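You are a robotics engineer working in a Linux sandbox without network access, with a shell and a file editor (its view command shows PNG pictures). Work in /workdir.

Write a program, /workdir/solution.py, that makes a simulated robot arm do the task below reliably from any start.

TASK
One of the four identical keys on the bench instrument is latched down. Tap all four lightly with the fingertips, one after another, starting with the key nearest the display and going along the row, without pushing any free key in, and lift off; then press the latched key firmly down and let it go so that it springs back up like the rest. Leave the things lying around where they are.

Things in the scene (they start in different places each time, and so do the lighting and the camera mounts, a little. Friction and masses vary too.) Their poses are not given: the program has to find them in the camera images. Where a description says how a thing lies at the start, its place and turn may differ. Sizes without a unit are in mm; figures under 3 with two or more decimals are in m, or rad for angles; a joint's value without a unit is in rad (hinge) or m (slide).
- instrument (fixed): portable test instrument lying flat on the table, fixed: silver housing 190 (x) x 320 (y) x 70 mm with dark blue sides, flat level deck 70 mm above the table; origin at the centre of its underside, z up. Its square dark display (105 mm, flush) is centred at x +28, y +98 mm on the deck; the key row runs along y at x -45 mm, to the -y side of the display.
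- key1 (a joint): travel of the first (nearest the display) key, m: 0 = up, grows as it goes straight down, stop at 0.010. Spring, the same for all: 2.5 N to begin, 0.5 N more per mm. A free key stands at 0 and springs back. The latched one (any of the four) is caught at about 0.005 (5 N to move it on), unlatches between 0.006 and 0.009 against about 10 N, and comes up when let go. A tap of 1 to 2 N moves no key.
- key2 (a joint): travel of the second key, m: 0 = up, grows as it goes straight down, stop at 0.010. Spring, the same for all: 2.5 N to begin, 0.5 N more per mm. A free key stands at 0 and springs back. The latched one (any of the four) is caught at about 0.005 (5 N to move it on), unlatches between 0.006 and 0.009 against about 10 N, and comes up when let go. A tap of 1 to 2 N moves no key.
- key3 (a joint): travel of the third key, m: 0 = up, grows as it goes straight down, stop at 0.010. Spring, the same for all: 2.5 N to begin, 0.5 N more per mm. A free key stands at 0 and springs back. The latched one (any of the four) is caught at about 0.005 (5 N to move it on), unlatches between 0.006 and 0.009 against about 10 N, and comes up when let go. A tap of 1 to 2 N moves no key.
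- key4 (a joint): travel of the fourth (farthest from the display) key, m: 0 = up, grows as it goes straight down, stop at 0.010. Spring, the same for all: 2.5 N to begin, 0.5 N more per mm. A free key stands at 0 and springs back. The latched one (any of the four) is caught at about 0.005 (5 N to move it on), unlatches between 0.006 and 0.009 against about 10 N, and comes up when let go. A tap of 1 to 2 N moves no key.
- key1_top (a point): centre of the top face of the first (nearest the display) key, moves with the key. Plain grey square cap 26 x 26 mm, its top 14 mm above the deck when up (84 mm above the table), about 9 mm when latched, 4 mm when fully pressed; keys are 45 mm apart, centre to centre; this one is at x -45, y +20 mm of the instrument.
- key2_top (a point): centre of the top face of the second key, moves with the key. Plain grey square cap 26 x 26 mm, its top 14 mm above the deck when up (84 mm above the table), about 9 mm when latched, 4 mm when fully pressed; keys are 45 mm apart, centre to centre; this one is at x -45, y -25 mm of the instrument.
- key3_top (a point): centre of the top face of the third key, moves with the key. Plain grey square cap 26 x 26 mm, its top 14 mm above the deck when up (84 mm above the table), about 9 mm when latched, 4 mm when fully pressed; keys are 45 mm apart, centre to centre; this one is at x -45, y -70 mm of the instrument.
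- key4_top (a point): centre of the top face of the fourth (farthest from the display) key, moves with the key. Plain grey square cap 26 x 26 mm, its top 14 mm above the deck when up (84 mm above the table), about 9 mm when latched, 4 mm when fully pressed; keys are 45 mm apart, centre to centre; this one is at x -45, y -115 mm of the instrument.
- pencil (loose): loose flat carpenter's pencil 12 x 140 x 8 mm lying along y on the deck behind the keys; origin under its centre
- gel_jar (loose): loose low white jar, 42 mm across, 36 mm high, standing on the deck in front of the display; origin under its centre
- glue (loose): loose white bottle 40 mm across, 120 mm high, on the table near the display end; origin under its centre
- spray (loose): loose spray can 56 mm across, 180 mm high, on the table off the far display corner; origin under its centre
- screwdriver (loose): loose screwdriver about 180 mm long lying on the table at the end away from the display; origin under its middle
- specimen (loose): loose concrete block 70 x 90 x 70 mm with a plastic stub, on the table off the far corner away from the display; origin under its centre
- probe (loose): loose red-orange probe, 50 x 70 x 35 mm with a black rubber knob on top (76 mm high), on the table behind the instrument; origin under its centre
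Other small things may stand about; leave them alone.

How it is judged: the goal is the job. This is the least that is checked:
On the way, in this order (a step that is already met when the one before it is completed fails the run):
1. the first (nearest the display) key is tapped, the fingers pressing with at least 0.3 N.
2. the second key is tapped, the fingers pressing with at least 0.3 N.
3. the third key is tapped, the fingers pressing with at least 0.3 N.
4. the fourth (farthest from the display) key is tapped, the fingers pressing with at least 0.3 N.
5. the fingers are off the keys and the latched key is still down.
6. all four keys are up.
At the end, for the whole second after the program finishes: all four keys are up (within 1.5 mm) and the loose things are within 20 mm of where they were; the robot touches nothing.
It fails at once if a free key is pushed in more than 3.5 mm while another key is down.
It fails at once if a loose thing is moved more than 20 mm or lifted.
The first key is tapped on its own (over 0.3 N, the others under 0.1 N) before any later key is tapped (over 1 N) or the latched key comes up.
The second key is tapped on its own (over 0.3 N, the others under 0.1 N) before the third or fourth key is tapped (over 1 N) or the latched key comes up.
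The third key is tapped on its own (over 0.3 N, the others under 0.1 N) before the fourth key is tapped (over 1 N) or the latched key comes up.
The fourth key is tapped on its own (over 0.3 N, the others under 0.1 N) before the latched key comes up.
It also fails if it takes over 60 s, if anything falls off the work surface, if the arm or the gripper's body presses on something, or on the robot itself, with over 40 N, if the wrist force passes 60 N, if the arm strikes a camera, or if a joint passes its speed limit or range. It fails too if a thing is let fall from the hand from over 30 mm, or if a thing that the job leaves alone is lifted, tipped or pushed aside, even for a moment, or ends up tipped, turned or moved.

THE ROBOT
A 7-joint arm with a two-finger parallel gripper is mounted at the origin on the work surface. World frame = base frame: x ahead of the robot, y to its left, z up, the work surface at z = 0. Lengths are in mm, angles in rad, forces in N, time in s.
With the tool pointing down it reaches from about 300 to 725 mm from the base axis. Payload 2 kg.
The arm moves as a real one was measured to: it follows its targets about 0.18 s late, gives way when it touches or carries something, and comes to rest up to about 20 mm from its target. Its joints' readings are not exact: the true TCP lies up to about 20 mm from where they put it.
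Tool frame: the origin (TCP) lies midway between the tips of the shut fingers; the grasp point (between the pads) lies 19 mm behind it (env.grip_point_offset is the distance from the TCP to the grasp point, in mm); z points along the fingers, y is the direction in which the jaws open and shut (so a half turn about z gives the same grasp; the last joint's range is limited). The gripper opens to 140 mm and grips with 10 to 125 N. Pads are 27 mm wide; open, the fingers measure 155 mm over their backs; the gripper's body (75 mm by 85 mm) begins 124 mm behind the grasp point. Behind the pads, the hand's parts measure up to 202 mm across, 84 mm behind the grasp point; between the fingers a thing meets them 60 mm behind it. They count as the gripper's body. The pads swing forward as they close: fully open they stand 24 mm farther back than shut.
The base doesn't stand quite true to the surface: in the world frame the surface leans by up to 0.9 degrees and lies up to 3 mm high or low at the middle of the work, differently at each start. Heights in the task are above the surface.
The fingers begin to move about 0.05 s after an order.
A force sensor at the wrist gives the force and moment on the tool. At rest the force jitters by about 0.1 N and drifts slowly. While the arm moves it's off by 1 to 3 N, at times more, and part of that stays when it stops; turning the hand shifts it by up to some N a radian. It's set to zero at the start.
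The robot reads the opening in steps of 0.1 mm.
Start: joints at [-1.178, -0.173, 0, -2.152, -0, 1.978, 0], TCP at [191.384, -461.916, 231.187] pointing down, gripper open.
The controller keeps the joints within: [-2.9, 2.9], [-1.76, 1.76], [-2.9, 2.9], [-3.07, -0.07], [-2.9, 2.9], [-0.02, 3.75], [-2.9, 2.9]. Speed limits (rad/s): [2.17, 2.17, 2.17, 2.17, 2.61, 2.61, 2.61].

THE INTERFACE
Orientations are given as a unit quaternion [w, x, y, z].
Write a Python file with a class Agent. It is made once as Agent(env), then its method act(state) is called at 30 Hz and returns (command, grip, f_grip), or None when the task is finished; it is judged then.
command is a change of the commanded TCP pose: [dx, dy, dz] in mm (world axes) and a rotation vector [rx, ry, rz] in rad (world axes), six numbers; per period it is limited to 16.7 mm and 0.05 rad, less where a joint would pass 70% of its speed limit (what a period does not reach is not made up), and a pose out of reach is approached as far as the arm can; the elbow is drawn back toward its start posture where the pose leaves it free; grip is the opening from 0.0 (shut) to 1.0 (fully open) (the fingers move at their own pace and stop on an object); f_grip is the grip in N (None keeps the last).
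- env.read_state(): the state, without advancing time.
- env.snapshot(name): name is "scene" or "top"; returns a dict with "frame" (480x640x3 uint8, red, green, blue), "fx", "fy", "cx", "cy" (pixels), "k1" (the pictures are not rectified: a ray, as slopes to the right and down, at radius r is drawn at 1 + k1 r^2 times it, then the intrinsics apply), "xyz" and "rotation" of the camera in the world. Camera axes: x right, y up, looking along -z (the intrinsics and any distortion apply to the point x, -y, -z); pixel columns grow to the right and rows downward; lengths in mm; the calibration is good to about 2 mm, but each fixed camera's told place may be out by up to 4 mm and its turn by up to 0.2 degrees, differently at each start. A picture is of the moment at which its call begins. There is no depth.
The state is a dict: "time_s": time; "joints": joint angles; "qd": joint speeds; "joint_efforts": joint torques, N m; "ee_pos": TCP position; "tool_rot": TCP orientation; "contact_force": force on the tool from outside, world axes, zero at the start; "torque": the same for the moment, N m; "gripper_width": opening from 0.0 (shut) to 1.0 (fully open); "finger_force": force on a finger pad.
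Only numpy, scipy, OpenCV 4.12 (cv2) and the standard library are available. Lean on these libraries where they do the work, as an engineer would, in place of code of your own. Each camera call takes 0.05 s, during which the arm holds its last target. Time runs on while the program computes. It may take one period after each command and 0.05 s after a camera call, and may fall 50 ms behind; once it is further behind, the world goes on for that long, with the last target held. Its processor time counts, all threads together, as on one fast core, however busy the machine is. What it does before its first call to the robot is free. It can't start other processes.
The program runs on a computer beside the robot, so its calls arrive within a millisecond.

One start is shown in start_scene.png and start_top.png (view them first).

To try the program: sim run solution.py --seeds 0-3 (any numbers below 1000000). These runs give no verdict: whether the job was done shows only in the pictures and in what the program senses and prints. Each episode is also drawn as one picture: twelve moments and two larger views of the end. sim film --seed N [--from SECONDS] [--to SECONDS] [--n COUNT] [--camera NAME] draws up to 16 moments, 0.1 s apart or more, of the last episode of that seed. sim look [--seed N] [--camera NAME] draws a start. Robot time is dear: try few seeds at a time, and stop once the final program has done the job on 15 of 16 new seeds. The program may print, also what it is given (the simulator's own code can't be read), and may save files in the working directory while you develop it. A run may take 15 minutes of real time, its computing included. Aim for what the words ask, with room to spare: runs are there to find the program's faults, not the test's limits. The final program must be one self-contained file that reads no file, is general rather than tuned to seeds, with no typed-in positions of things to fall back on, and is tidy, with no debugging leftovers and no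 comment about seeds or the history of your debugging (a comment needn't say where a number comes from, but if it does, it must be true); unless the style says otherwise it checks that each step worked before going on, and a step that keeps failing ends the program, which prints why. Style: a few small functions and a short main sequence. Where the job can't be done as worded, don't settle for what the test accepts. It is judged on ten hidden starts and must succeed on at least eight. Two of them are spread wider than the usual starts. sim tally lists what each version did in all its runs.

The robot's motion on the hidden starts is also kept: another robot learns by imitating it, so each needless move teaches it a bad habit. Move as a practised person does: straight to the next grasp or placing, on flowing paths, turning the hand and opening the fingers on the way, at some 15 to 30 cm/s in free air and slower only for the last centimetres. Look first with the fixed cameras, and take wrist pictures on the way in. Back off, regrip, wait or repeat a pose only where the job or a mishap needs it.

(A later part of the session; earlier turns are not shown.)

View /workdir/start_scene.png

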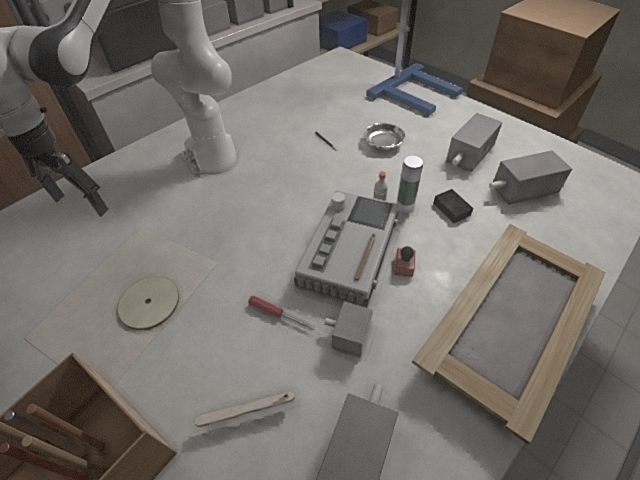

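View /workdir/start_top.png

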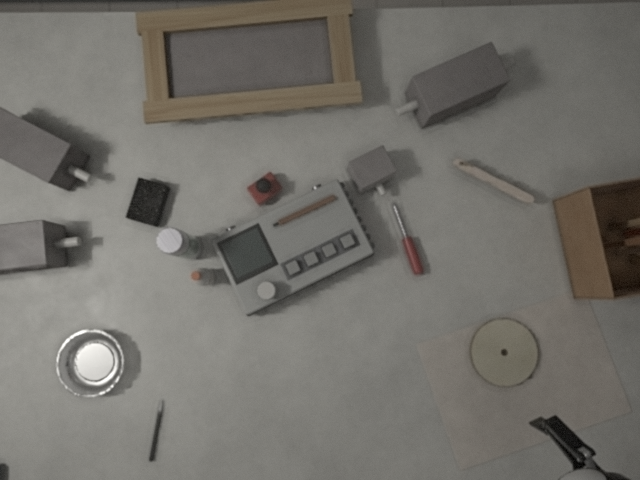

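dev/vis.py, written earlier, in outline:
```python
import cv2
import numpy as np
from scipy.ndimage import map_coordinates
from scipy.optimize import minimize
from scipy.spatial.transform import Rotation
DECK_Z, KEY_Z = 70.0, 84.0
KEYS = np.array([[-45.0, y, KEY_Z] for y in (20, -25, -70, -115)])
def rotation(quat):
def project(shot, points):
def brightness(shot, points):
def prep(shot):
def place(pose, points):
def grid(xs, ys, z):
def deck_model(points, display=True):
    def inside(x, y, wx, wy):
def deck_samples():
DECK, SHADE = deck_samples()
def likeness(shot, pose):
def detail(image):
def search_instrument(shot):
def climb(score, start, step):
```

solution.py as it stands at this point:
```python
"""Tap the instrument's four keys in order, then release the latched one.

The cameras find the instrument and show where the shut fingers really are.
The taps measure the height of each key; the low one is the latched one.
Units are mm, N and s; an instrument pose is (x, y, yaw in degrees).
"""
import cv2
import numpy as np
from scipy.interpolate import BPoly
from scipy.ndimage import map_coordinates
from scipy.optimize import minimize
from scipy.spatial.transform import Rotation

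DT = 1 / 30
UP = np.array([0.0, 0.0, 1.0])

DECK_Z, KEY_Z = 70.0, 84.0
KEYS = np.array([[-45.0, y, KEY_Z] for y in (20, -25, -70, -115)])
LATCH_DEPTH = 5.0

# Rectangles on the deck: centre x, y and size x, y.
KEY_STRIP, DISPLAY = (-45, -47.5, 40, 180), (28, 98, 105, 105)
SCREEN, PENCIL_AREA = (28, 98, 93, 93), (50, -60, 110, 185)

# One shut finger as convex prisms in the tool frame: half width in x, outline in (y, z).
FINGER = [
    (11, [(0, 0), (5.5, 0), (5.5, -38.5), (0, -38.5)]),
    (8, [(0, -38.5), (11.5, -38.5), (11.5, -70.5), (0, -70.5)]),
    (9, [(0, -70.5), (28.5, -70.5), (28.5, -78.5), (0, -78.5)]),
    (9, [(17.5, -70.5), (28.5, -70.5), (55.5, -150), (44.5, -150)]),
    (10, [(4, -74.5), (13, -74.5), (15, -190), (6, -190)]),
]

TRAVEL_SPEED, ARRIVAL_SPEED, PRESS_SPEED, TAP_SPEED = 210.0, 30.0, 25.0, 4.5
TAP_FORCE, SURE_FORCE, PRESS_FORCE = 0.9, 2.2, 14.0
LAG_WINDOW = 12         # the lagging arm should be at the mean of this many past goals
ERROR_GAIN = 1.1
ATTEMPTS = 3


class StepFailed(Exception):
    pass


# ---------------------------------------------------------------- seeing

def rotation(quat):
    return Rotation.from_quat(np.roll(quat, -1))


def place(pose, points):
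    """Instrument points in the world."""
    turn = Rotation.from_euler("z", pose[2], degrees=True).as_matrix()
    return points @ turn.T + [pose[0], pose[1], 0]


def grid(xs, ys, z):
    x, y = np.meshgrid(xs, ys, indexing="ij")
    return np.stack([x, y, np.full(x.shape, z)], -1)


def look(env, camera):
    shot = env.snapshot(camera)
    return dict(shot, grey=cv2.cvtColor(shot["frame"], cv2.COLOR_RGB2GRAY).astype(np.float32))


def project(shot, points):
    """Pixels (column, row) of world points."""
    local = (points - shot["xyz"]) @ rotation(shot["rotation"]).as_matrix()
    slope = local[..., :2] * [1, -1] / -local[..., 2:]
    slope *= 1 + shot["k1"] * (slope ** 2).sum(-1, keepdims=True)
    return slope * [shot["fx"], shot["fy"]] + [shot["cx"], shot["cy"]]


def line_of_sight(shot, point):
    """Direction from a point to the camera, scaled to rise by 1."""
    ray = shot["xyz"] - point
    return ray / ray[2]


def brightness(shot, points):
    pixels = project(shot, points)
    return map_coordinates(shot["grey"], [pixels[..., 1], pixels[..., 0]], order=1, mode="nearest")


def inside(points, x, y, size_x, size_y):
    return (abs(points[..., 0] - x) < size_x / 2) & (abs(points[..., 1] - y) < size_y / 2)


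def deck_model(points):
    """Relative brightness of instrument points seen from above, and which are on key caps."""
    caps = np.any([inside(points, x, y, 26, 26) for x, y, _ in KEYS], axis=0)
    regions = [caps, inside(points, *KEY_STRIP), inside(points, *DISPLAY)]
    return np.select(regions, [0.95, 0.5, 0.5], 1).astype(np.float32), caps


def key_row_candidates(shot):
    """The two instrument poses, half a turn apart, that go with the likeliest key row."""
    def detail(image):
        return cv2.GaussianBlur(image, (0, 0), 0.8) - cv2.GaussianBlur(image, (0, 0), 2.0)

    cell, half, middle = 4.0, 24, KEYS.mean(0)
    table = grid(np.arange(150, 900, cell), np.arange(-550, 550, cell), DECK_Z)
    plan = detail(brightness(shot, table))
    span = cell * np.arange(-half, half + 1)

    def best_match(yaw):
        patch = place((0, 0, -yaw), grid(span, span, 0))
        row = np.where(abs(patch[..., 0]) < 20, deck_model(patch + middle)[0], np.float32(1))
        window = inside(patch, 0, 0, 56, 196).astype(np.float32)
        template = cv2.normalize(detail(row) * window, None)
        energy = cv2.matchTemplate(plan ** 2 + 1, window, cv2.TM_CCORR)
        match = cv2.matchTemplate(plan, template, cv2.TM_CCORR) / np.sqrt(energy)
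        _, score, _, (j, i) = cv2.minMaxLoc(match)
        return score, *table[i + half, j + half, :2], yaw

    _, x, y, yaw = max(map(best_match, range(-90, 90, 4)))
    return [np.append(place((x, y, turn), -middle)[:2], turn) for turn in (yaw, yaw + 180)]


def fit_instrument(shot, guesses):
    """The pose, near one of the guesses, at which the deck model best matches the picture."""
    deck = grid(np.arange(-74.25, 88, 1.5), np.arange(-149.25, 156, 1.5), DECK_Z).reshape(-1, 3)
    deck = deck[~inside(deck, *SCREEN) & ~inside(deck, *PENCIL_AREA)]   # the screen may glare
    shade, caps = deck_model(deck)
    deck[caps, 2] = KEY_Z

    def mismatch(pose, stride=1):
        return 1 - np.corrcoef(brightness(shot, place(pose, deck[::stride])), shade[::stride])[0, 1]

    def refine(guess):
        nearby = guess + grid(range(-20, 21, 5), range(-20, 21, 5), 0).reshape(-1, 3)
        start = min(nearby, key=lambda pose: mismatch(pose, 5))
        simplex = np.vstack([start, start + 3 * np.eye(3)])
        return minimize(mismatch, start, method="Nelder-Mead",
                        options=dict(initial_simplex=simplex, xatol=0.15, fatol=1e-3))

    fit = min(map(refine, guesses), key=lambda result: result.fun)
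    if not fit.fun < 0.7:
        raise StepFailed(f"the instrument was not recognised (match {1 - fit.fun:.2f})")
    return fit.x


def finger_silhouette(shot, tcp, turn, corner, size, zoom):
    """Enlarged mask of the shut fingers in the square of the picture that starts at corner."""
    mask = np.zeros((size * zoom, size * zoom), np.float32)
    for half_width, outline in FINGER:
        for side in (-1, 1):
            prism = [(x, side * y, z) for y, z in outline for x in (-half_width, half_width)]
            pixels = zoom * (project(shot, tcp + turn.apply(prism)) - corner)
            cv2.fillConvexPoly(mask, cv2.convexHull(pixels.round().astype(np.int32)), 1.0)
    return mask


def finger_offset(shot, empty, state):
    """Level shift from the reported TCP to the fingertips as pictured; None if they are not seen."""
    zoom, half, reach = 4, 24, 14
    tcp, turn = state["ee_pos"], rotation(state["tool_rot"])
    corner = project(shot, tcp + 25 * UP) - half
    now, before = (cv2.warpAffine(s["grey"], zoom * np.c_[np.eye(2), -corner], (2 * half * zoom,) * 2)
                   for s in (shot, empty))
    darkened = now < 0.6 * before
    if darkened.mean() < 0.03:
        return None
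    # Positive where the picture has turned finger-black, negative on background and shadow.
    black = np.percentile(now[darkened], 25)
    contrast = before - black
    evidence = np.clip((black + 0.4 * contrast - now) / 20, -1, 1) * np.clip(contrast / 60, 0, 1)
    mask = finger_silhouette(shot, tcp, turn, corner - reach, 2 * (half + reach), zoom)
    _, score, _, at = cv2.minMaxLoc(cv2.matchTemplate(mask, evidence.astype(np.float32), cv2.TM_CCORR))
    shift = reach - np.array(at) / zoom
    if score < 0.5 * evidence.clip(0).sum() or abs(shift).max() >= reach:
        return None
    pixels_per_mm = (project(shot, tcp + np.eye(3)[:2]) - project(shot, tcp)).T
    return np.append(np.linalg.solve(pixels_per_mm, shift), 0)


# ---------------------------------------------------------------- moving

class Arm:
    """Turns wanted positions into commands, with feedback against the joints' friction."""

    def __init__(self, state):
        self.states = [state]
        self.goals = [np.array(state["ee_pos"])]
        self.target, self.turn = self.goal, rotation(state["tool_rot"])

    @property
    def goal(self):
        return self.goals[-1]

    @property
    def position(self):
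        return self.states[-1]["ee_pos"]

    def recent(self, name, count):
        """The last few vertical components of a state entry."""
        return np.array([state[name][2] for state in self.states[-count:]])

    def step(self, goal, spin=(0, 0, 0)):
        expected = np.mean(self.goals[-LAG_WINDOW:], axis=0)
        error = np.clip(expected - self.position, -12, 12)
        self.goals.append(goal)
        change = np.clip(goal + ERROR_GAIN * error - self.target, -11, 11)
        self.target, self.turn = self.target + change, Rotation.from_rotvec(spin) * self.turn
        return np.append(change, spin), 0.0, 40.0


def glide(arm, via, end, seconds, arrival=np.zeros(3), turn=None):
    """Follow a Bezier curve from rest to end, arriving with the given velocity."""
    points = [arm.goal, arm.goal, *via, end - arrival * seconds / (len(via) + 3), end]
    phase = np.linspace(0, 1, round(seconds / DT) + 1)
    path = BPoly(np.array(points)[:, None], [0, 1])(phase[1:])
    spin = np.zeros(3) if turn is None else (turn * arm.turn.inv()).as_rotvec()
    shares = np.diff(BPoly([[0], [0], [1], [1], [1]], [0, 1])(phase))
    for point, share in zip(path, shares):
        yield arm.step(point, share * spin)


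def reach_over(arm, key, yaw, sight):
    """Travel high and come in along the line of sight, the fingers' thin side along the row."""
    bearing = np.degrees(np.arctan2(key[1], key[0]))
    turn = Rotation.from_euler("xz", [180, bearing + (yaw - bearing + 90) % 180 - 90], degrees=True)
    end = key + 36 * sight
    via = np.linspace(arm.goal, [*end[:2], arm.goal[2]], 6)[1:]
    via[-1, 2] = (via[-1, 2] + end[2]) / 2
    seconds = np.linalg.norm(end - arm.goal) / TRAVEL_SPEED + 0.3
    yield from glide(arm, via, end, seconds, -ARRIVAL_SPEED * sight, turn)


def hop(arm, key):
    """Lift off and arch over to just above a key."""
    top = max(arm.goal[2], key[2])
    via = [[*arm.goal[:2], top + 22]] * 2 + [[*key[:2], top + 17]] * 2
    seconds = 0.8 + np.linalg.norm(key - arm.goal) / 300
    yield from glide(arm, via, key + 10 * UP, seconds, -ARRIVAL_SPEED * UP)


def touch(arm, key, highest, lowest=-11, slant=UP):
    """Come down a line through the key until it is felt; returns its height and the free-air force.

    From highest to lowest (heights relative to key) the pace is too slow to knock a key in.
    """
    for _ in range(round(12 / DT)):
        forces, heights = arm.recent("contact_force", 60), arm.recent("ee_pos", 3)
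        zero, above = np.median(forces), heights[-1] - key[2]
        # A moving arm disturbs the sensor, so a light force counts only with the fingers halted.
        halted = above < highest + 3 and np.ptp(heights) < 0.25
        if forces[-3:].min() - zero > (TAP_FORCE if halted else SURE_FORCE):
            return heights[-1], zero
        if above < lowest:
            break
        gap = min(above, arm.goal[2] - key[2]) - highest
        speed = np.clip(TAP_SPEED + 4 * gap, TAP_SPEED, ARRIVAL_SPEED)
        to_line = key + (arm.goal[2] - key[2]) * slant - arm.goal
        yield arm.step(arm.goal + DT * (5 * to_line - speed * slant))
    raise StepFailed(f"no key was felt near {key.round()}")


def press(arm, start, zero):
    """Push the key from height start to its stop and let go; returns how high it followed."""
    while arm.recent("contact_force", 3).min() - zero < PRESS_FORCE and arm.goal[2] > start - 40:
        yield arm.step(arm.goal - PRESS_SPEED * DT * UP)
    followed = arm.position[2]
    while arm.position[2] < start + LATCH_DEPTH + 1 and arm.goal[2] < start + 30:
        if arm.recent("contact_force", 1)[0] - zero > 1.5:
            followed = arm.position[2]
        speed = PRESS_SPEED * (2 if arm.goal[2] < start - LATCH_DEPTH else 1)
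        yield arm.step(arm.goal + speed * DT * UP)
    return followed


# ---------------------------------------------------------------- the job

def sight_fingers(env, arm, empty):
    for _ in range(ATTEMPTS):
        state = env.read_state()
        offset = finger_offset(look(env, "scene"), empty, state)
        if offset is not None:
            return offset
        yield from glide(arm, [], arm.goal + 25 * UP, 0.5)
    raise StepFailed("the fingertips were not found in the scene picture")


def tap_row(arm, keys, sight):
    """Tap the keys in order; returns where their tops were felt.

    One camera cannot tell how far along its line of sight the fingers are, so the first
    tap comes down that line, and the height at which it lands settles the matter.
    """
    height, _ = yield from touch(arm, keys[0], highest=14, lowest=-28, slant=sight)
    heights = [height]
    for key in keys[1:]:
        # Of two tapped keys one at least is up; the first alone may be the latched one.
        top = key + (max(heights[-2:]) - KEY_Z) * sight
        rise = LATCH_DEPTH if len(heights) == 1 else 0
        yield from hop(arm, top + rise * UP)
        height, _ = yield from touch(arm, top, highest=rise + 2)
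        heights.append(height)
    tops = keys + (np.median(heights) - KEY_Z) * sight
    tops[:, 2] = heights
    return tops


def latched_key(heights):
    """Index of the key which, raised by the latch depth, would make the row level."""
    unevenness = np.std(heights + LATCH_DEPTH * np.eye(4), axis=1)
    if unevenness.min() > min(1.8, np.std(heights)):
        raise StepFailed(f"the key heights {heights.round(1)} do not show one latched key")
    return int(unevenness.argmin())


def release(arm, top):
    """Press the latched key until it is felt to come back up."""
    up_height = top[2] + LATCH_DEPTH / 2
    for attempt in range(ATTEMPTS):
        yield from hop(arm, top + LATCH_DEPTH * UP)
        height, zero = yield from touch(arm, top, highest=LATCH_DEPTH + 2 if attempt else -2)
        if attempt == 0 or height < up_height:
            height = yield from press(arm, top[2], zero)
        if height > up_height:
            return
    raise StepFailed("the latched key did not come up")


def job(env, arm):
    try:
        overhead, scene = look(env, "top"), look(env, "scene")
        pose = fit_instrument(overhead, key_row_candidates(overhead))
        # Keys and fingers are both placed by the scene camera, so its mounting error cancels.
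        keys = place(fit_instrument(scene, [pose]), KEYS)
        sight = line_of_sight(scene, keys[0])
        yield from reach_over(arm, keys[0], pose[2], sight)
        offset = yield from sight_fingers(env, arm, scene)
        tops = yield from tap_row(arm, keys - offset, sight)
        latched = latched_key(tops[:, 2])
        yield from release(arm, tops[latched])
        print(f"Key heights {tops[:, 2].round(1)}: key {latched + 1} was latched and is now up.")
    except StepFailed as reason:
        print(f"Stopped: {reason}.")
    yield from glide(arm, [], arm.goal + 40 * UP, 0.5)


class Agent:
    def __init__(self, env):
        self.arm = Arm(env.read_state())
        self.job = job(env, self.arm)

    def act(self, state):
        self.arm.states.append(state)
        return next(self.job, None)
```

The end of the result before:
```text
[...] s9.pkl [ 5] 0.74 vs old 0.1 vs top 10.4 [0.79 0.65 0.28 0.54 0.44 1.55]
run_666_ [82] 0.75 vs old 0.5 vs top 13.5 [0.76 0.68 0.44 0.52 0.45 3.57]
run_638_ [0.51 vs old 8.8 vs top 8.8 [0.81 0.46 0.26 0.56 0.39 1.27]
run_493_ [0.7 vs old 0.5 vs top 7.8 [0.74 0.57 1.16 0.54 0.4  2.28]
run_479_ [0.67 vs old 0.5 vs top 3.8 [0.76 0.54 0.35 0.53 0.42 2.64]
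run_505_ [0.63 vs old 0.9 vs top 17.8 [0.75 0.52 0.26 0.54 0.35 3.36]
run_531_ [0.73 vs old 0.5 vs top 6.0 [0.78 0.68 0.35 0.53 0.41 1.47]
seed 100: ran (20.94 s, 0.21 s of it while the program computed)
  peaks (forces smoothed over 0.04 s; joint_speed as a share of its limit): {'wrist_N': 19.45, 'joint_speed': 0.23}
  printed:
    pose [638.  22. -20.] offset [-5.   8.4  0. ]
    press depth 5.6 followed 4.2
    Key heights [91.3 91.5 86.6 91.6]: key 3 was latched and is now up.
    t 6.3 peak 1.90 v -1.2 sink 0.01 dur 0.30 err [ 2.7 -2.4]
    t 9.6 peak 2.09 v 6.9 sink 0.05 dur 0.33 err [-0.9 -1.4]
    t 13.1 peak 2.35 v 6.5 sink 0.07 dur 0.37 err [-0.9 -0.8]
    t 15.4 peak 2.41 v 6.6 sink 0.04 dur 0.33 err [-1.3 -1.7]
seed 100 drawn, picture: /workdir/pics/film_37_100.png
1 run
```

```bash
cd /workdir; sim run dev/logged.py --seeds 200-203; sim run dev/logged.py --seeds 204-207; mv run_* dev/; cat > dev/t9.py <<'E'
import sys,pickle,glob
exec(open('solution.py').read().replace("    if score < 0.5 *","    print('finger score %.2f dark %.2f'%(score/evidence.clip(0).sum(),darkened.mean()),shift)\n    if score < 0.5 *"))
from vis import prep
r=[]
for f in glob.glob('dev/run_*'):
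    d=pickle.load(open(f,'rb'));ps=d['poses'][1];finger_offset(prep(d['shots'][2]),prep(d['shots'][1]),d['shots'][2]['st'])
    for s in(d['shots'][1],d['end']):
        c=project(s,place(ps,np.array([-25,0,80.])));z=3.6;o=c-66
        im=cv2.convertScaleAbs(cv2.warpAffine(s['frame'][...,::-1],z*np.c_[np.eye(2),-o],(475,475),flags=cv2.INTER_CUBIC),alpha=1.5);r.append(im)
cv2.imwrite('dev/z.png',np.vstack([np.hstack(r[i:i+4]) for i in range(0,16,4)]))
E
python3 dev/t9.py
```

View /workdir/dev/z.png

```text
seed 200: ran (21.61 s, 0.21 s of it while the program computed)
  peaks (forces smoothed over 0.04 s; joint_speed as a share of its limit): {'wrist_N': 19.08, 'joint_speed': 0.23}
  printed:
    pose [535. 160.  -3.] offset [-5.9  1.4  0. ]
    press depth 5.6 followed 4.8
    Key heights [91.4 91.5 86.5 91.4]: key 3 was latched and is now up.
    t 6.9 peak 2.18 v 6.0 sink 0.06 dur 0.30 err [-1.3 -0.4]
    t 10.4 peak 2.12 v 6.3 sink 0.03 dur 0.33 err [-0.6 -1.8]
    t 13.9 peak 2.29 v 6.1 sink 0.04 dur 0.30 err [-0.9 -1.1]
    t 16.2 peak 2.73 v 7.1 sink 0.03 dur 0.40 err [-1.3 -1.5]
seed 201: ran (21.92 s, 0.22 s of it while the program computed)
  peaks (forces smoothed over 0.04 s; joint_speed as a share of its limit): {'wrist_N': 19.89, 'joint_speed': 0.19}
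  printed:
    pose [531. -14. -13.] offset [-3.5  6.7  0. ]
    press depth 5.6 followed 4.5
    Key heights [88.6 83.1 87.6 87.1]: key 2 was latched and is now up.
    t 6.6 peak 2.31 v 3.8 sink 0.02 dur 0.30 err [0.5 0.3]
    t 11.3 peak 1.64 v 3.7 sink 0.04 dur 0.37 err [-0.9  1.1]
    t 14.0 peak 2.09 v 3.8 sink 0.06 dur 0.53 err [-1.7  1.8]
    t 16.3 peak 1.87 v 5.9 sink 0.03 dur 0.33 err [-2.   1.9]
seed 202: ran (21.17 s, 0.21 s of it while the program computed)
  peaks (forces smoothed over 0.04 s; joint_speed as a share of its limit): {'wrist_N': 20.79, 'joint_speed': 0.21}
  printed:
    pose [563.  75.   1.] offset [-3.3  0.8  0. ]
    press depth 5.6 followed 4.3
    Key heights [90.2 90.1 89.9 84.9]: key 4 was latched and is now up.
    t 6.6 peak 2.48 v 6.4 sink 0.10 dur 0.30 err [-0.2 -0.7]
    t 10.1 peak 2.37 v 5.7 sink 0.00 dur 0.33 err [-0.9 -1.4]
    t 12.4 peak 2.66 v 7.3 sink 0.03 dur 0.30 err [-2.6 -1. ]
    t 15.8 peak 1.84 v 4.8 sink 0.06 dur 0.33 err [-2.3 -1.1]
seed 203: ran (18.04 s, 0.21 s of it while the program computed)
  peaks (forces smoothed over 0.04 s; joint_speed as a share of its limit): {'wrist_N': 18.81, 'joint_speed': 0.22}
  printed:
    pose [ 671. -143.   -8.] offset [1.2 5.9 0. ]
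    press depth 5.8 followed 4.8
    Key heights [90.6 96.  96.5 97. ]: key 1 was latched and is now up.
    t 6.0 peak 1.79 v -0.1 sink 0.05 dur 0.23 err [ 2.4 -2. ]
    t 8.0 peak 2.35 v 10.7 sink 0.02 dur 0.33 err [-3.5  0. ]
    t 10.0 peak 1.72 v 9.2 sink 0.05 dur 0.23 err [-1.8 -0.1]
    t 12.0 peak 2.00 v 9.5 sink 0.04 dur 0.40 err [-2.2 -0.7]
seed 200 drawn, picture: /workdir/pics/film_41_200.png
seed 201 drawn, picture: /workdir/pics/film_41_201.png
seed 202 drawn, picture: /workdir/pics/film_41_202.png
seed 203 drawn, picture: /workdir/pics/film_41_203.png
4 run
seed 204: ran (20.99 s, 0.19 s of it while the program computed)
  peaks (forces smoothed over 0.04 s; joint_speed as a share of its limit): {'wrist_N': 19.71, 'joint_speed': 0.19}
  printed:
    pose [552. -10. -26.] offset [-2.9  2.2  0. ]
    press depth 5.7 followed 4.6
    Key heights [93.7 93.3 88.  92.5]: key 3 was latched and is now up.
    t 5.6 peak 2.25 v 0.8 sink 0.14 dur 0.30 err [ 0.4 -1.2]
    t 9.1 peak 1.29 v 4.9 sink 0.04 dur 0.37 err [-1.2 -1.2]
    t 12.8 peak 1.37 v 3.4 sink 0.00 dur 0.30 err [-1.1 -0.1]
    t 15.5 peak 2.19 v 0.0 sink 0.10 dur 0.43 err [-1.3  0. ]
seed 205: ran (21.21 s, 0.21 s of it while the program computed)
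  peaks (forces smoothed over 0.04 s; joint_speed as a share of its limit): {'wrist_N': 18.0, 'joint_speed': 0.23}
  printed:
    pose [505.  71.  14.] offset [-9.8  5.7  0. ]
    press depth 5.6 followed 4.4
    Key heights [90.8 85.8 90.8 90.9]: key 2 was latched and is now up.
    t 6.7 peak 2.28 v 1.1 sink 0.16 dur 0.37 err [-1.9  0.8]
    t 11.3 peak 1.60 v 4.4 sink 0.02 dur 0.37 err [-1.1  0.8]
    t 13.4 peak 1.72 v 5.5 sink 0.03 dur 0.27 err [-3.1  1.6]
    t 15.6 peak 1.10 v 4.8 sink 0.01 dur 0.30 err [-3.4  1.7]
seed 206: ran (20.41 s, 0.21 s of it while the program computed)
  peaks (forces smoothed over 0.04 s; joint_speed as a share of its limit): {'wrist_N': 18.23, 'joint_speed': 0.22}
  printed:
    pose [676. -61.  12.] offset [-4.6  4.8  0. ]
    press depth 5.7 followed 4.7
    Key heights [90.9 91.2 91.6 87. ]: key 4 was latched and is now up.
    t 6.0 peak 1.42 v -0.9 sink 0.05 dur 0.23 err [ 2.6 -2. ]
    t 9.3 peak 1.68 v 4.1 sink 0.04 dur 0.40 err [-3.6 -0.6]
    t 11.5 peak 1.41 v 0.1 sink 0.02 dur 0.27 err [-1.9 -0.2]
    t 14.8 peak 1.63 v 0.3 sink 0.10 dur 0.30 err [-3.  -0.6]
seed 207: ran (20.39 s, 0.19 s of it while the program computed)
  peaks (forces smoothed over 0.04 s; joint_speed as a share of its limit): {'wrist_N': 20.12, 'joint_speed': 0.23}
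  printed:
    pose [587. 120.   2.] offset [-8.3  4.1  0. ]
    press depth 5.6 followed 4.8
    Key heights [94.7 94.9 90.  94.9]: key 3 was latched and is now up.
    t 5.7 peak 2.33 v 7.5 sink 0.20 dur 0.40 err [ 0.6 -1.9]
    t 9.2 peak 2.48 v 4.5 sink 0.05 dur 0.33 err [-0.7 -1.6]
    t 12.6 peak 2.47 v 4.0 sink 0.02 dur 0.33 err [-1.1 -0.8]
    t 14.8 peak 2.59 v 8.3 sink 0.03 dur 0.30 err [-3.1 -1.8]
seed 204 drawn, picture: /workdir/pics/film_45_204.png
seed 205 drawn, picture: /workdir/pics/film_45_205.png
seed 206 drawn, picture: /workdir/pics/film_45_206.png
seed 207 drawn, picture: /workdir/pics/film_45_207.png
4 run
finger score 0.96 dark 0.22 [-0.25 -1.  ]
finger score 0.94 dark 0.21 [ 1. -2.]
finger score 0.93 dark 0.21 [-1.25 -1.25]
finger score 0.92 dark 0.28 [ 2.25 -1.25]
finger score 0.95 dark 0.23 [-0.75 -0.75]
finger score 0.95 dark 0.20 [-1.25 -2.25]
finger score 0.93 dark 0.18 [-1.25 -2.75]
finger score 0.94 dark 0.23 [ 0.   -2.25]
```

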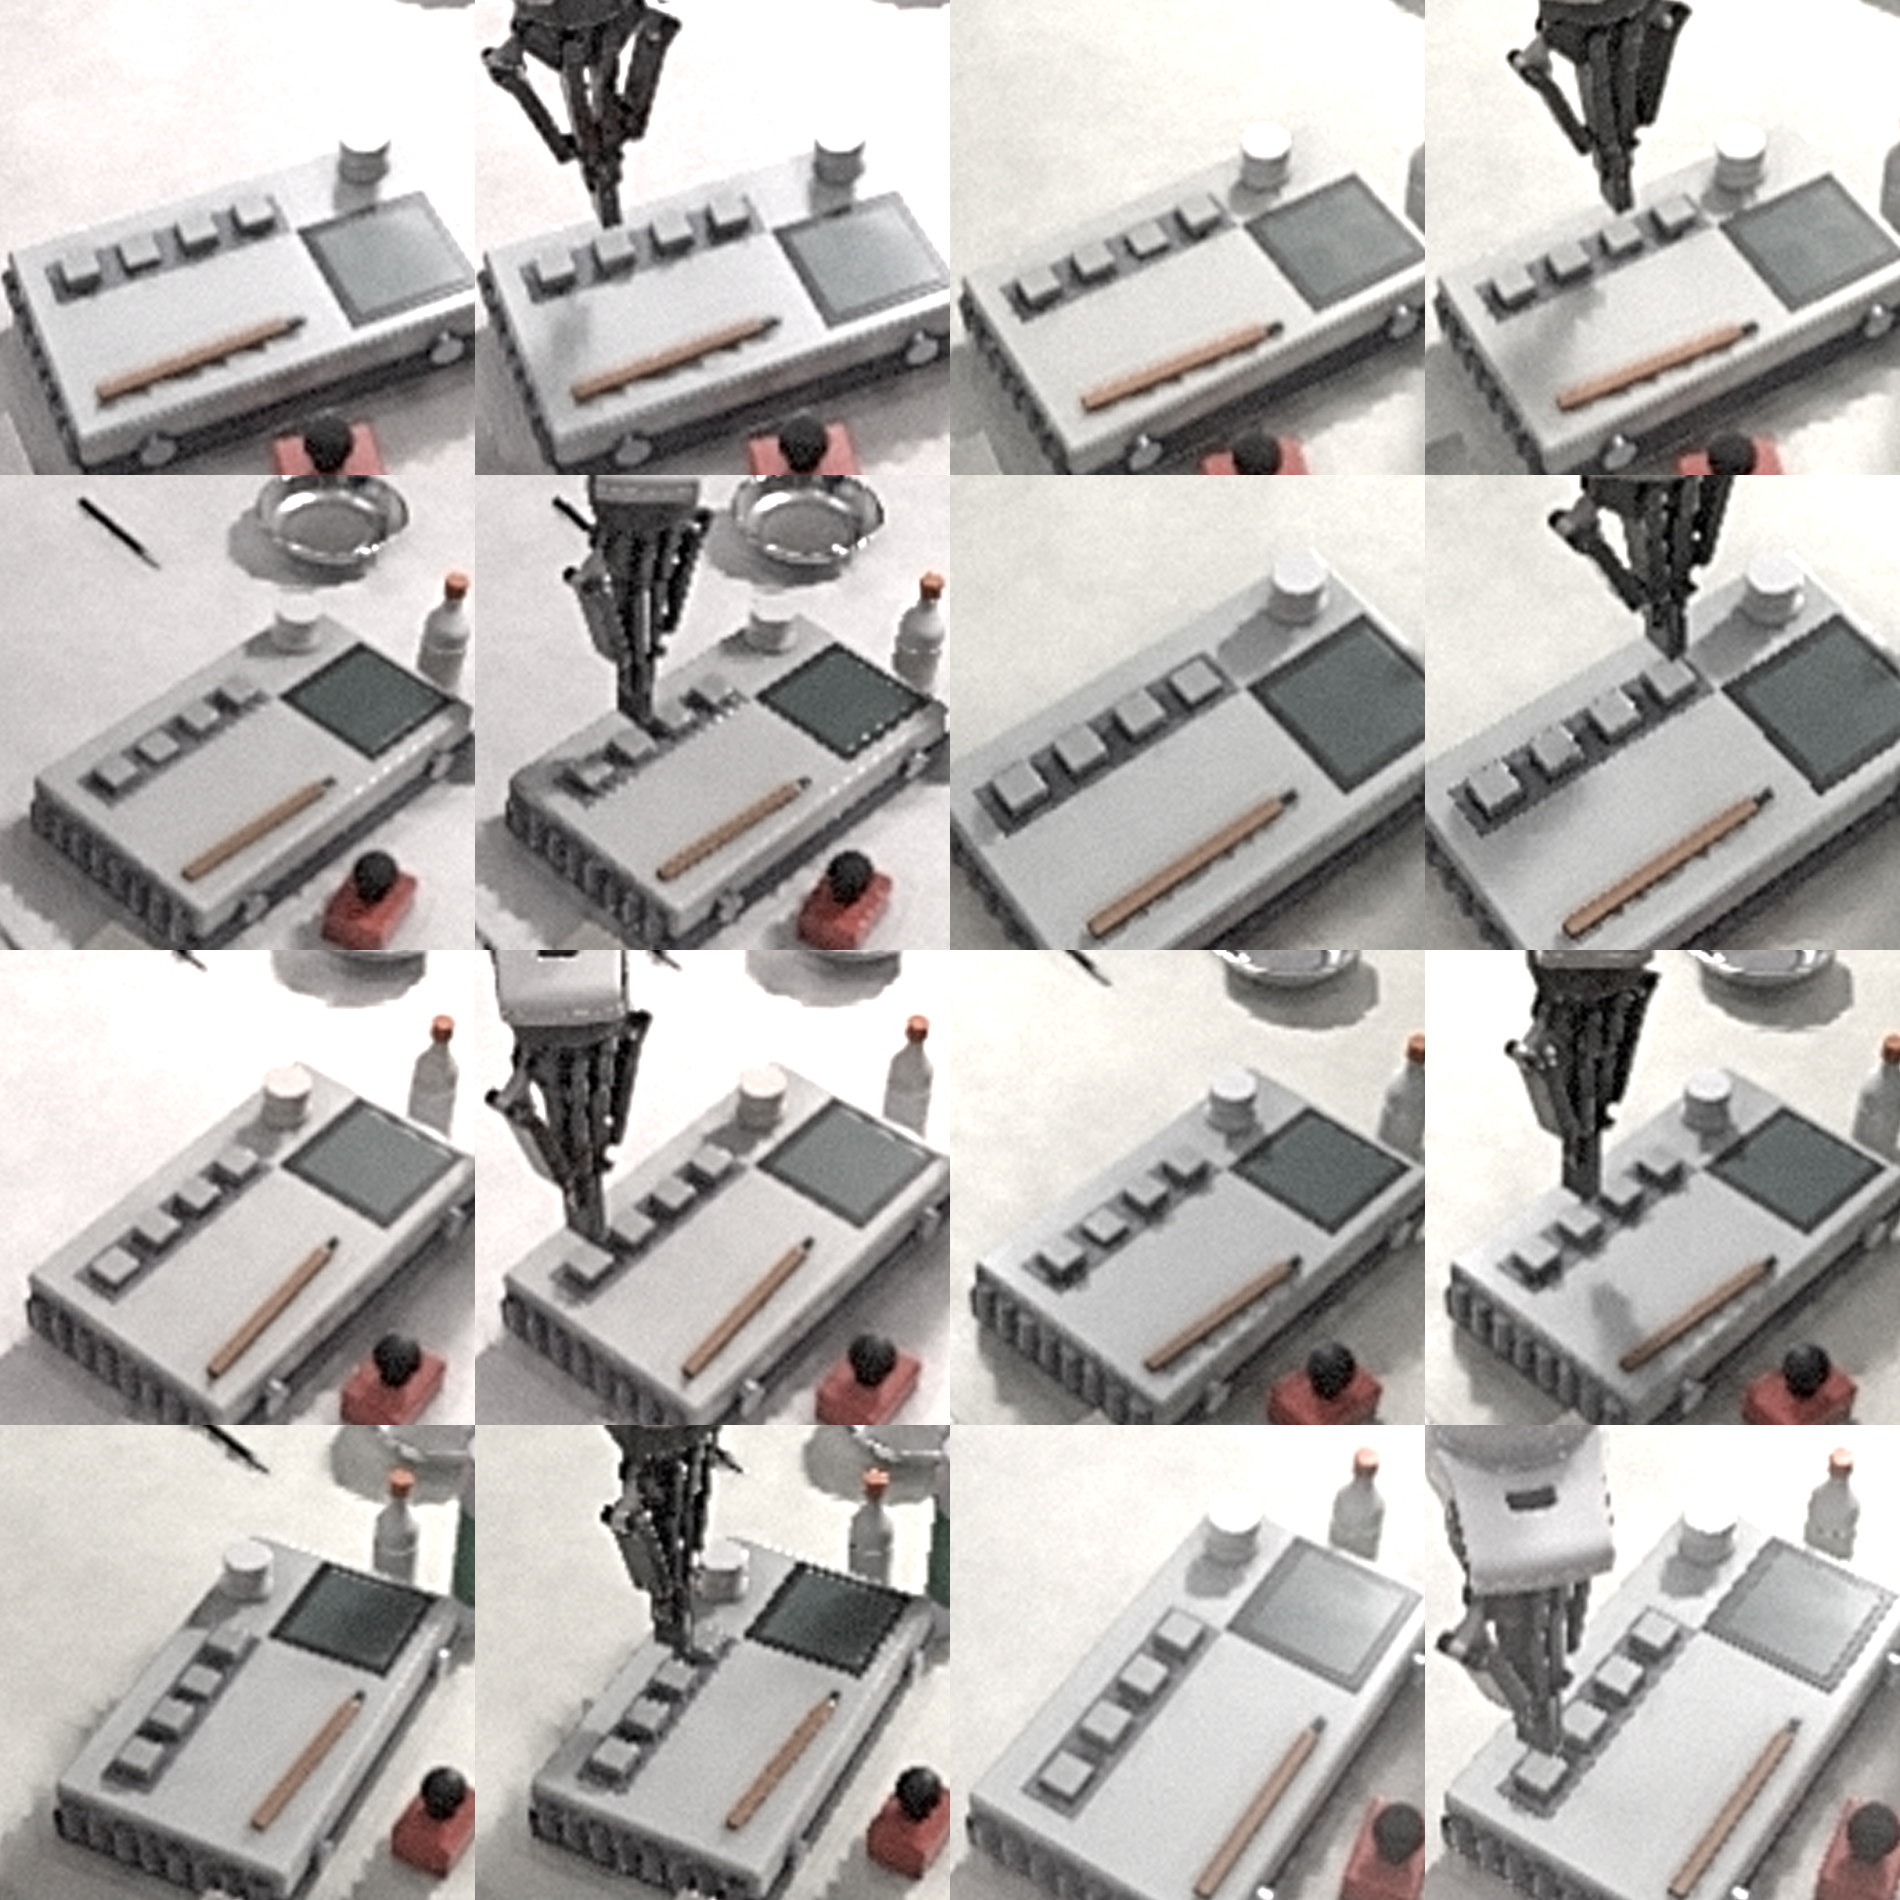

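```bash
cd /workdir; sim run solution.py --seeds 208-211; sim run solution.py --seeds 212-215; sim tally | tail -30; sed -n '1,45p;165,400p' solution.py
```

```text
seed 208: ran (20.07 s, 0.19 s of it while the program computed)
  peaks (forces smoothed over 0.04 s; joint_speed as a share of its limit): {'wrist_N': 19.43, 'joint_speed': 0.19}
  printed:
    Key heights [92.8 92.9 92.7 87.7]: key 4 was latched and is now up.
seed 209: ran (19.55 s, 0.2 s of it while the program computed)
  peaks (forces smoothed over 0.04 s; joint_speed as a share of its limit): {'wrist_N': 18.75, 'joint_speed': 0.23}
  printed:
    Key heights [88.9 94.  94.2 94.3]: key 1 was latched and is now up.
seed 210: ran (20.45 s, 0.2 s of it while the program computed)
  peaks (forces smoothed over 0.04 s; joint_speed as a share of its limit): {'wrist_N': 19.55, 'joint_speed': 0.23}
  printed:
    Key heights [91.8 92.4 87.8 93.2]: key 3 was latched and is now up.
seed 211: ran (20.72 s, 0.17 s of it while the program computed)
  peaks (forces smoothed over 0.04 s; joint_speed as a share of its limit): {'wrist_N': 19.42, 'joint_speed': 0.18}
  printed:
    Key heights [90.8 85.6 90.2 89.9]: key 2 was latched and is now up.
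seed 208 drawn, picture: /workdir/pics/film_49_208.png
seed 209 drawn, picture: /workdir/pics/film_49_209.png
seed 210 drawn, picture: /workdir/pics/film_49_210.png
seed 211 drawn, picture: /workdir/pics/film_49_211.png
4 run
seed 212: ran (19.02 s, 0.2 s of it while the program computed)
  peaks (forces smoothed over 0.04 s; joint_speed as a share of its limit): {'wrist_N': 19.79, 'joint_speed': 0.18}
  printed:
    Key heights [94.4 94.9 95.3 90.7]: key 4 was latched and is now up.
seed 213: ran (20.62 s, 0.2 s of it while the program computed)
  peaks (forces smoothed over 0.04 s; joint_speed as a share of its limit): {'wrist_N': 20.11, 'joint_speed': 0.22}
  printed:
    Key heights [93.  88.1 92.8 92.7]: key 2 was latched and is now up.
seed 214: ran (20.29 s, 0.21 s of it while the program computed)
  peaks (forces smoothed over 0.04 s; joint_speed as a share of its limit): {'wrist_N': 19.55, 'joint_speed': 0.19}
  printed:
    Key heights [92.1 92.  91.8 86.7]: key 4 was latched and is now up.
seed 215: ran (20.03 s, 0.22 s of it while the program computed)
  peaks (forces smoothed over 0.04 s; joint_speed as a share of its limit): {'wrist_N': 18.27, 'joint_speed': 0.19}
  printed:
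    Key heights [92.3 92.8 88.1 93.3]: key 3 was latched and is now up.
seed 212 drawn, picture: /workdir/pics/film_53_212.png
seed 213 drawn, picture: /workdir/pics/film_53_213.png
seed 214 drawn, picture: /workdir/pics/film_53_214.png
seed 215 drawn, picture: /workdir/pics/film_53_215.png
4 run
version 1, dev/grab.py: 6 runs, on seeds 0-5; peak wrist force 0 N, highest fall 0 mm, largest shift of a thing to be left alone 0 mm
version 2, dev/ex1.py: 3 runs, on seeds 0-2; peak wrist force 5 N, highest fall 0 mm, largest shift of a thing to be left alone 0 mm
version 3, dev/logged.py: 2 runs, on seeds 0-1; peak wrist force 20 N, highest fall 0 mm, largest shift of a thing to be left alone 0 mm
version 4, dev/logged.py: 4 runs, on seeds 0-3; peak wrist force 19 N, highest fall 0 mm, largest shift of a thing to be left alone 0 mm
version 5, dev/logged.py: 6 runs, on seeds 100-105; peak wrist force 19 N, highest fall 0 mm, largest shift of a thing to be left alone 0 mm
version 6, dev/grab.py: 15 runs, on seeds 6-19,100; peak wrist force 0 N, highest fall 0 mm, largest shift of a thing to be left alone 0 mm
version 7, dev/logged.py: 9 runs, on seeds 100,200-207; peak wrist force 21 N, highest fall 0 mm, largest shift of a thing to be left alone 0 mm
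version 8, solution.py as it stands: 8 runs, on seeds 208-215; peak wrist force 20 N, highest fall 0 mm, largest shift of a thing to be left alone 0 mm
"""Tap the instrument's four keys in order, then release the latched one.

The cameras find the instrument and show where the shut fingers really are.
The taps measure the height of each key; the low one is the latched one.
Units are mm, N and s; an instrument pose is (x, y, yaw in degrees).
"""
import cv2
import numpy as np
from scipy.interpolate import BPoly
from scipy.ndimage import map_coordinates
from scipy.optimize import minimize
from scipy.spatial.transform import Rotation

DT = 1 / 30
UP = np.array([0.0, 0.0, 1.0])

DECK_Z, KEY_Z = 70.0, 84.0
KEYS = np.array([[-45.0, y, KEY_Z] for y in (20, -25, -70, -115)])
LATCH_DEPTH = 5.0

# Rectangles on the deck: centre x, y and size x, y.
KEY_STRIP, DISPLAY = (-45, -47.5, 40, 180), (28, 98, 105, 105)
SCREEN, PENCIL_AREA = (28, 98, 93, 93), (50, -60, 110, 185)

# One shut finger as convex prisms in the tool frame: half width in x, outline in (y, z).
FINGER = [
    (11, [(0, 0), (5.5, 0), (5.5, -38.5), (0, -38.5)]),
    (8, [(0, -38.5), (11.5, -38.5), (11.5, -70.5), (0, -70.5)]),
    (9, [(0, -70.5), (28.5, -70.5), (28.5, -78.5), (0, -78.5)]),
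    (9, [(17.5, -70.5), (28.5, -70.5), (55.5, -150), (44.5, -150)]),
    (10, [(4, -74.5), (13, -74.5), (15, -190), (6, -190)]),
]

TRAVEL_SPEED, ARRIVAL_SPEED, PRESS_SPEED, TAP_SPEED = 210.0, 30.0, 25.0, 4.5
TAP_FORCE, SURE_FORCE, PRESS_FORCE = 0.9, 2.2, 14.0
LAG_WINDOW = 12         # the lagging arm should be at the mean of this many past goals
ERROR_GAIN = 1.1
ATTEMPTS = 3


class StepFailed(Exception):
    pass


# ---------------------------------------------------------------- seeing
    # Positive where the picture has turned finger-black, negative on background and shadow.
    black = np.percentile(now[darkened], 25)
    contrast = before - black
    evidence = np.clip((black + 0.4 * contrast - now) / 20, -1, 1) * np.clip(contrast / 60, 0, 1)
    mask = finger_silhouette(shot, tcp, turn, corner - reach, 2 * (half + reach), zoom)
    _, score, _, at = cv2.minMaxLoc(cv2.matchTemplate(mask, evidence.astype(np.float32), cv2.TM_CCORR))
    shift = reach - np.array(at) / zoom
    if score < 0.5 * evidence.clip(0).sum() or abs(shift).max() >= reach:
        return None
    pixels_per_mm = (project(shot, tcp + np.eye(3)[:2]) - project(shot, tcp)).T
    return np.append(np.linalg.solve(pixels_per_mm, shift), 0)


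# ---------------------------------------------------------------- moving

class Arm:
    """Turns wanted positions into commands, with feedback against the joints' friction."""

    def __init__(self, state):
        self.states = [state]
        self.goals = [np.array(state["ee_pos"])]
        self.target, self.turn = self.goal, rotation(state["tool_rot"])

    @property
    def goal(self):
        return self.goals[-1]

    @property
    def position(self):
        return self.states[-1]["ee_pos"]

    def recent(self, name, count):
        """The last few vertical components of a state entry."""
        return np.array([state[name][2] for state in self.states[-count:]])

    def step(self, goal, spin=(0, 0, 0)):
        expected = np.mean(self.goals[-LAG_WINDOW:], axis=0)
        error = np.clip(expected - self.position, -12, 12)
        self.goals.append(goal)
        change = np.clip(goal + ERROR_GAIN * error - self.target, -11, 11)
        self.target, self.turn = self.target + change, Rotation.from_rotvec(spin) * self.turn
        return np.append(change, spin), 0.0, 40.0


def glide(arm, via, end, seconds, arrival=np.zeros(3), turn=None):
    """Follow a Bezier curve from rest to end, arriving with the given velocity."""
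    points = [arm.goal, arm.goal, *via, end - arrival * seconds / (len(via) + 3), end]
    phase = np.linspace(0, 1, round(seconds / DT) + 1)
    path = BPoly(np.array(points)[:, None], [0, 1])(phase[1:])
    spin = np.zeros(3) if turn is None else (turn * arm.turn.inv()).as_rotvec()
    shares = np.diff(BPoly([[0], [0], [1], [1], [1]], [0, 1])(phase))
    for point, share in zip(path, shares):
        yield arm.step(point, share * spin)


def reach_over(arm, key, yaw, sight):
    """Travel high and come in along the line of sight, the fingers' thin side along the row."""
    bearing = np.degrees(np.arctan2(key[1], key[0]))
    turn = Rotation.from_euler("xz", [180, bearing + (yaw - bearing + 90) % 180 - 90], degrees=True)
    end = key + 36 * sight
    via = np.linspace(arm.goal, [*end[:2], arm.goal[2]], 6)[1:]
    via[-1, 2] = (via[-1, 2] + end[2]) / 2
    seconds = np.linalg.norm(end - arm.goal) / TRAVEL_SPEED + 0.3
    yield from glide(arm, via, end, seconds, -ARRIVAL_SPEED * sight, turn)


def hop(arm, key):
    """Lift off and arch over to just above a key."""
    top = max(arm.goal[2], key[2])
    via = [[*arm.goal[:2], top + 22]] * 2 + [[*key[:2], top + 17]] * 2
    seconds = 0.8 + np.linalg.norm(key - arm.goal) / 300
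    yield from glide(arm, via, key + 10 * UP, seconds, -ARRIVAL_SPEED * UP)


def touch(arm, key, highest, lowest=-11, slant=UP):
    """Come down a line through the key until it is felt; returns its height and the free-air force.

    From highest to lowest (heights relative to key) the pace is too slow to knock a key in.
    """
    for _ in range(round(12 / DT)):
        forces, heights = arm.recent("contact_force", 60), arm.recent("ee_pos", 3)
        zero, above = np.median(forces), heights[-1] - key[2]
        # A moving arm disturbs the sensor, so a light force counts only with the fingers halted.
        halted = above < highest + 3 and np.ptp(heights) < 0.25
        if forces[-3:].min() - zero > (TAP_FORCE if halted else SURE_FORCE):
            return heights[-1], zero
        if above < lowest:
            break
        gap = min(above, arm.goal[2] - key[2]) - highest
        speed = np.clip(TAP_SPEED + 4 * gap, TAP_SPEED, ARRIVAL_SPEED)
        to_line = key + (arm.goal[2] - key[2]) * slant - arm.goal
        yield arm.step(arm.goal + DT * (5 * to_line - speed * slant))
    raise StepFailed(f"no key was felt near {key.round()}")


def press(arm, start, zero):
    """Push the key from height start to its stop and let go; returns how high it followed."""
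    while arm.recent("contact_force", 3).min() - zero < PRESS_FORCE and arm.goal[2] > start - 40:
        yield arm.step(arm.goal - PRESS_SPEED * DT * UP)
    followed = arm.position[2]
    while arm.position[2] < start + LATCH_DEPTH + 1 and arm.goal[2] < start + 30:
        if arm.recent("contact_force", 1)[0] - zero > 1.5:
            followed = arm.position[2]
        speed = PRESS_SPEED * (2 if arm.goal[2] < start - LATCH_DEPTH else 1)
        yield arm.step(arm.goal + speed * DT * UP)
    return followed


# ---------------------------------------------------------------- the job

def sight_fingers(env, arm, empty):
    for _ in range(ATTEMPTS):
        state = env.read_state()
        offset = finger_offset(look(env, "scene"), empty, state)
        if offset is not None:
            return offset
        yield from glide(arm, [], arm.goal + 25 * UP, 0.5)
    raise StepFailed("the fingertips were not found in the scene picture")


def tap_row(arm, keys, sight):
    """Tap the keys in order; returns where their tops were felt.

    One camera cannot tell how far along its line of sight the fingers are, so the first
    tap comes down that line, and the height at which it lands settles the matter.
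    """
    height, _ = yield from touch(arm, keys[0], highest=14, lowest=-28, slant=sight)
    heights = [height]
    for key in keys[1:]:
        # Of two tapped keys one at least is up; the first alone may be the latched one.
        top = key + (max(heights[-2:]) - KEY_Z) * sight
        rise = LATCH_DEPTH if len(heights) == 1 else 0
        yield from hop(arm, top + rise * UP)
        height, _ = yield from touch(arm, top, highest=rise + 2)
        heights.append(height)
    tops = keys + (np.median(heights) - KEY_Z) * sight
    tops[:, 2] = heights
    return tops


def latched_key(heights):
    """Index of the key which, raised by the latch depth, would make the row level."""
    unevenness = np.std(heights + LATCH_DEPTH * np.eye(4), axis=1)
    if unevenness.min() > min(1.8, np.std(heights)):
        raise StepFailed(f"the key heights {heights.round(1)} do not show one latched key")
    return int(unevenness.argmin())


def release(arm, top):
    """Press the latched key until it is felt to come back up."""
    up_height = top[2] + LATCH_DEPTH / 2
    for attempt in range(ATTEMPTS):
        yield from hop(arm, top + LATCH_DEPTH * UP)
        height, zero = yield from touch(arm, top, highest=LATCH_DEPTH + 2 if attempt else -2)
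        if attempt == 0 or height < up_height:
            height = yield from press(arm, top[2], zero)
        if height > up_height:
            return
    raise StepFailed("the latched key did not come up")


def job(env, arm):
    try:
        overhead, scene = look(env, "top"), look(env, "scene")
        pose = fit_instrument(overhead, key_row_candidates(overhead))
        # Keys and fingers are both placed by the scene camera, so its mounting error cancels.
        keys = place(fit_instrument(scene, [pose]), KEYS)
        sight = line_of_sight(scene, keys[0])
        yield from reach_over(arm, keys[0], pose[2], sight)
        offset = yield from sight_fingers(env, arm, scene)
        tops = yield from tap_row(arm, keys - offset, sight)
        latched = latched_key(tops[:, 2])
        yield from release(arm, tops[latched])
        print(f"Key heights {tops[:, 2].round(1)}: key {latched + 1} was latched and is now up.")
    except StepFailed as reason:
        print(f"Stopped: {reason}.")
    yield from glide(arm, [], arm.goal + 40 * UP, 0.5)


class Agent:
    def __init__(self, env):
        self.arm = Arm(env.read_state())
        self.job = job(env, self.arm)

    def act(self, state):
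        self.arm.states.append(state)
        return next(self.job, None)
```

View /workdir/pics/film_53_212.png

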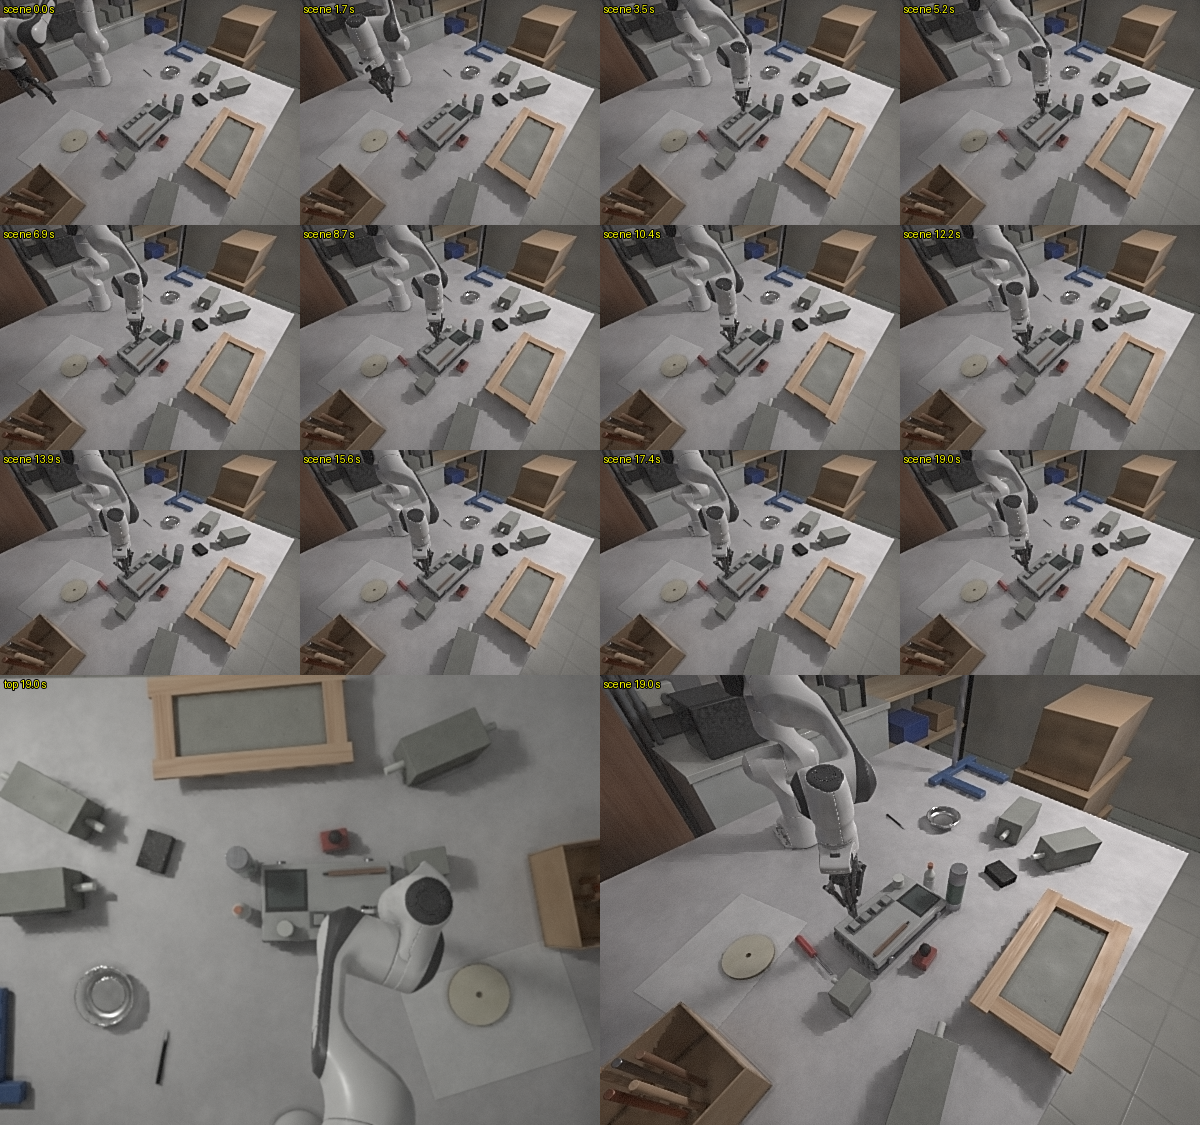

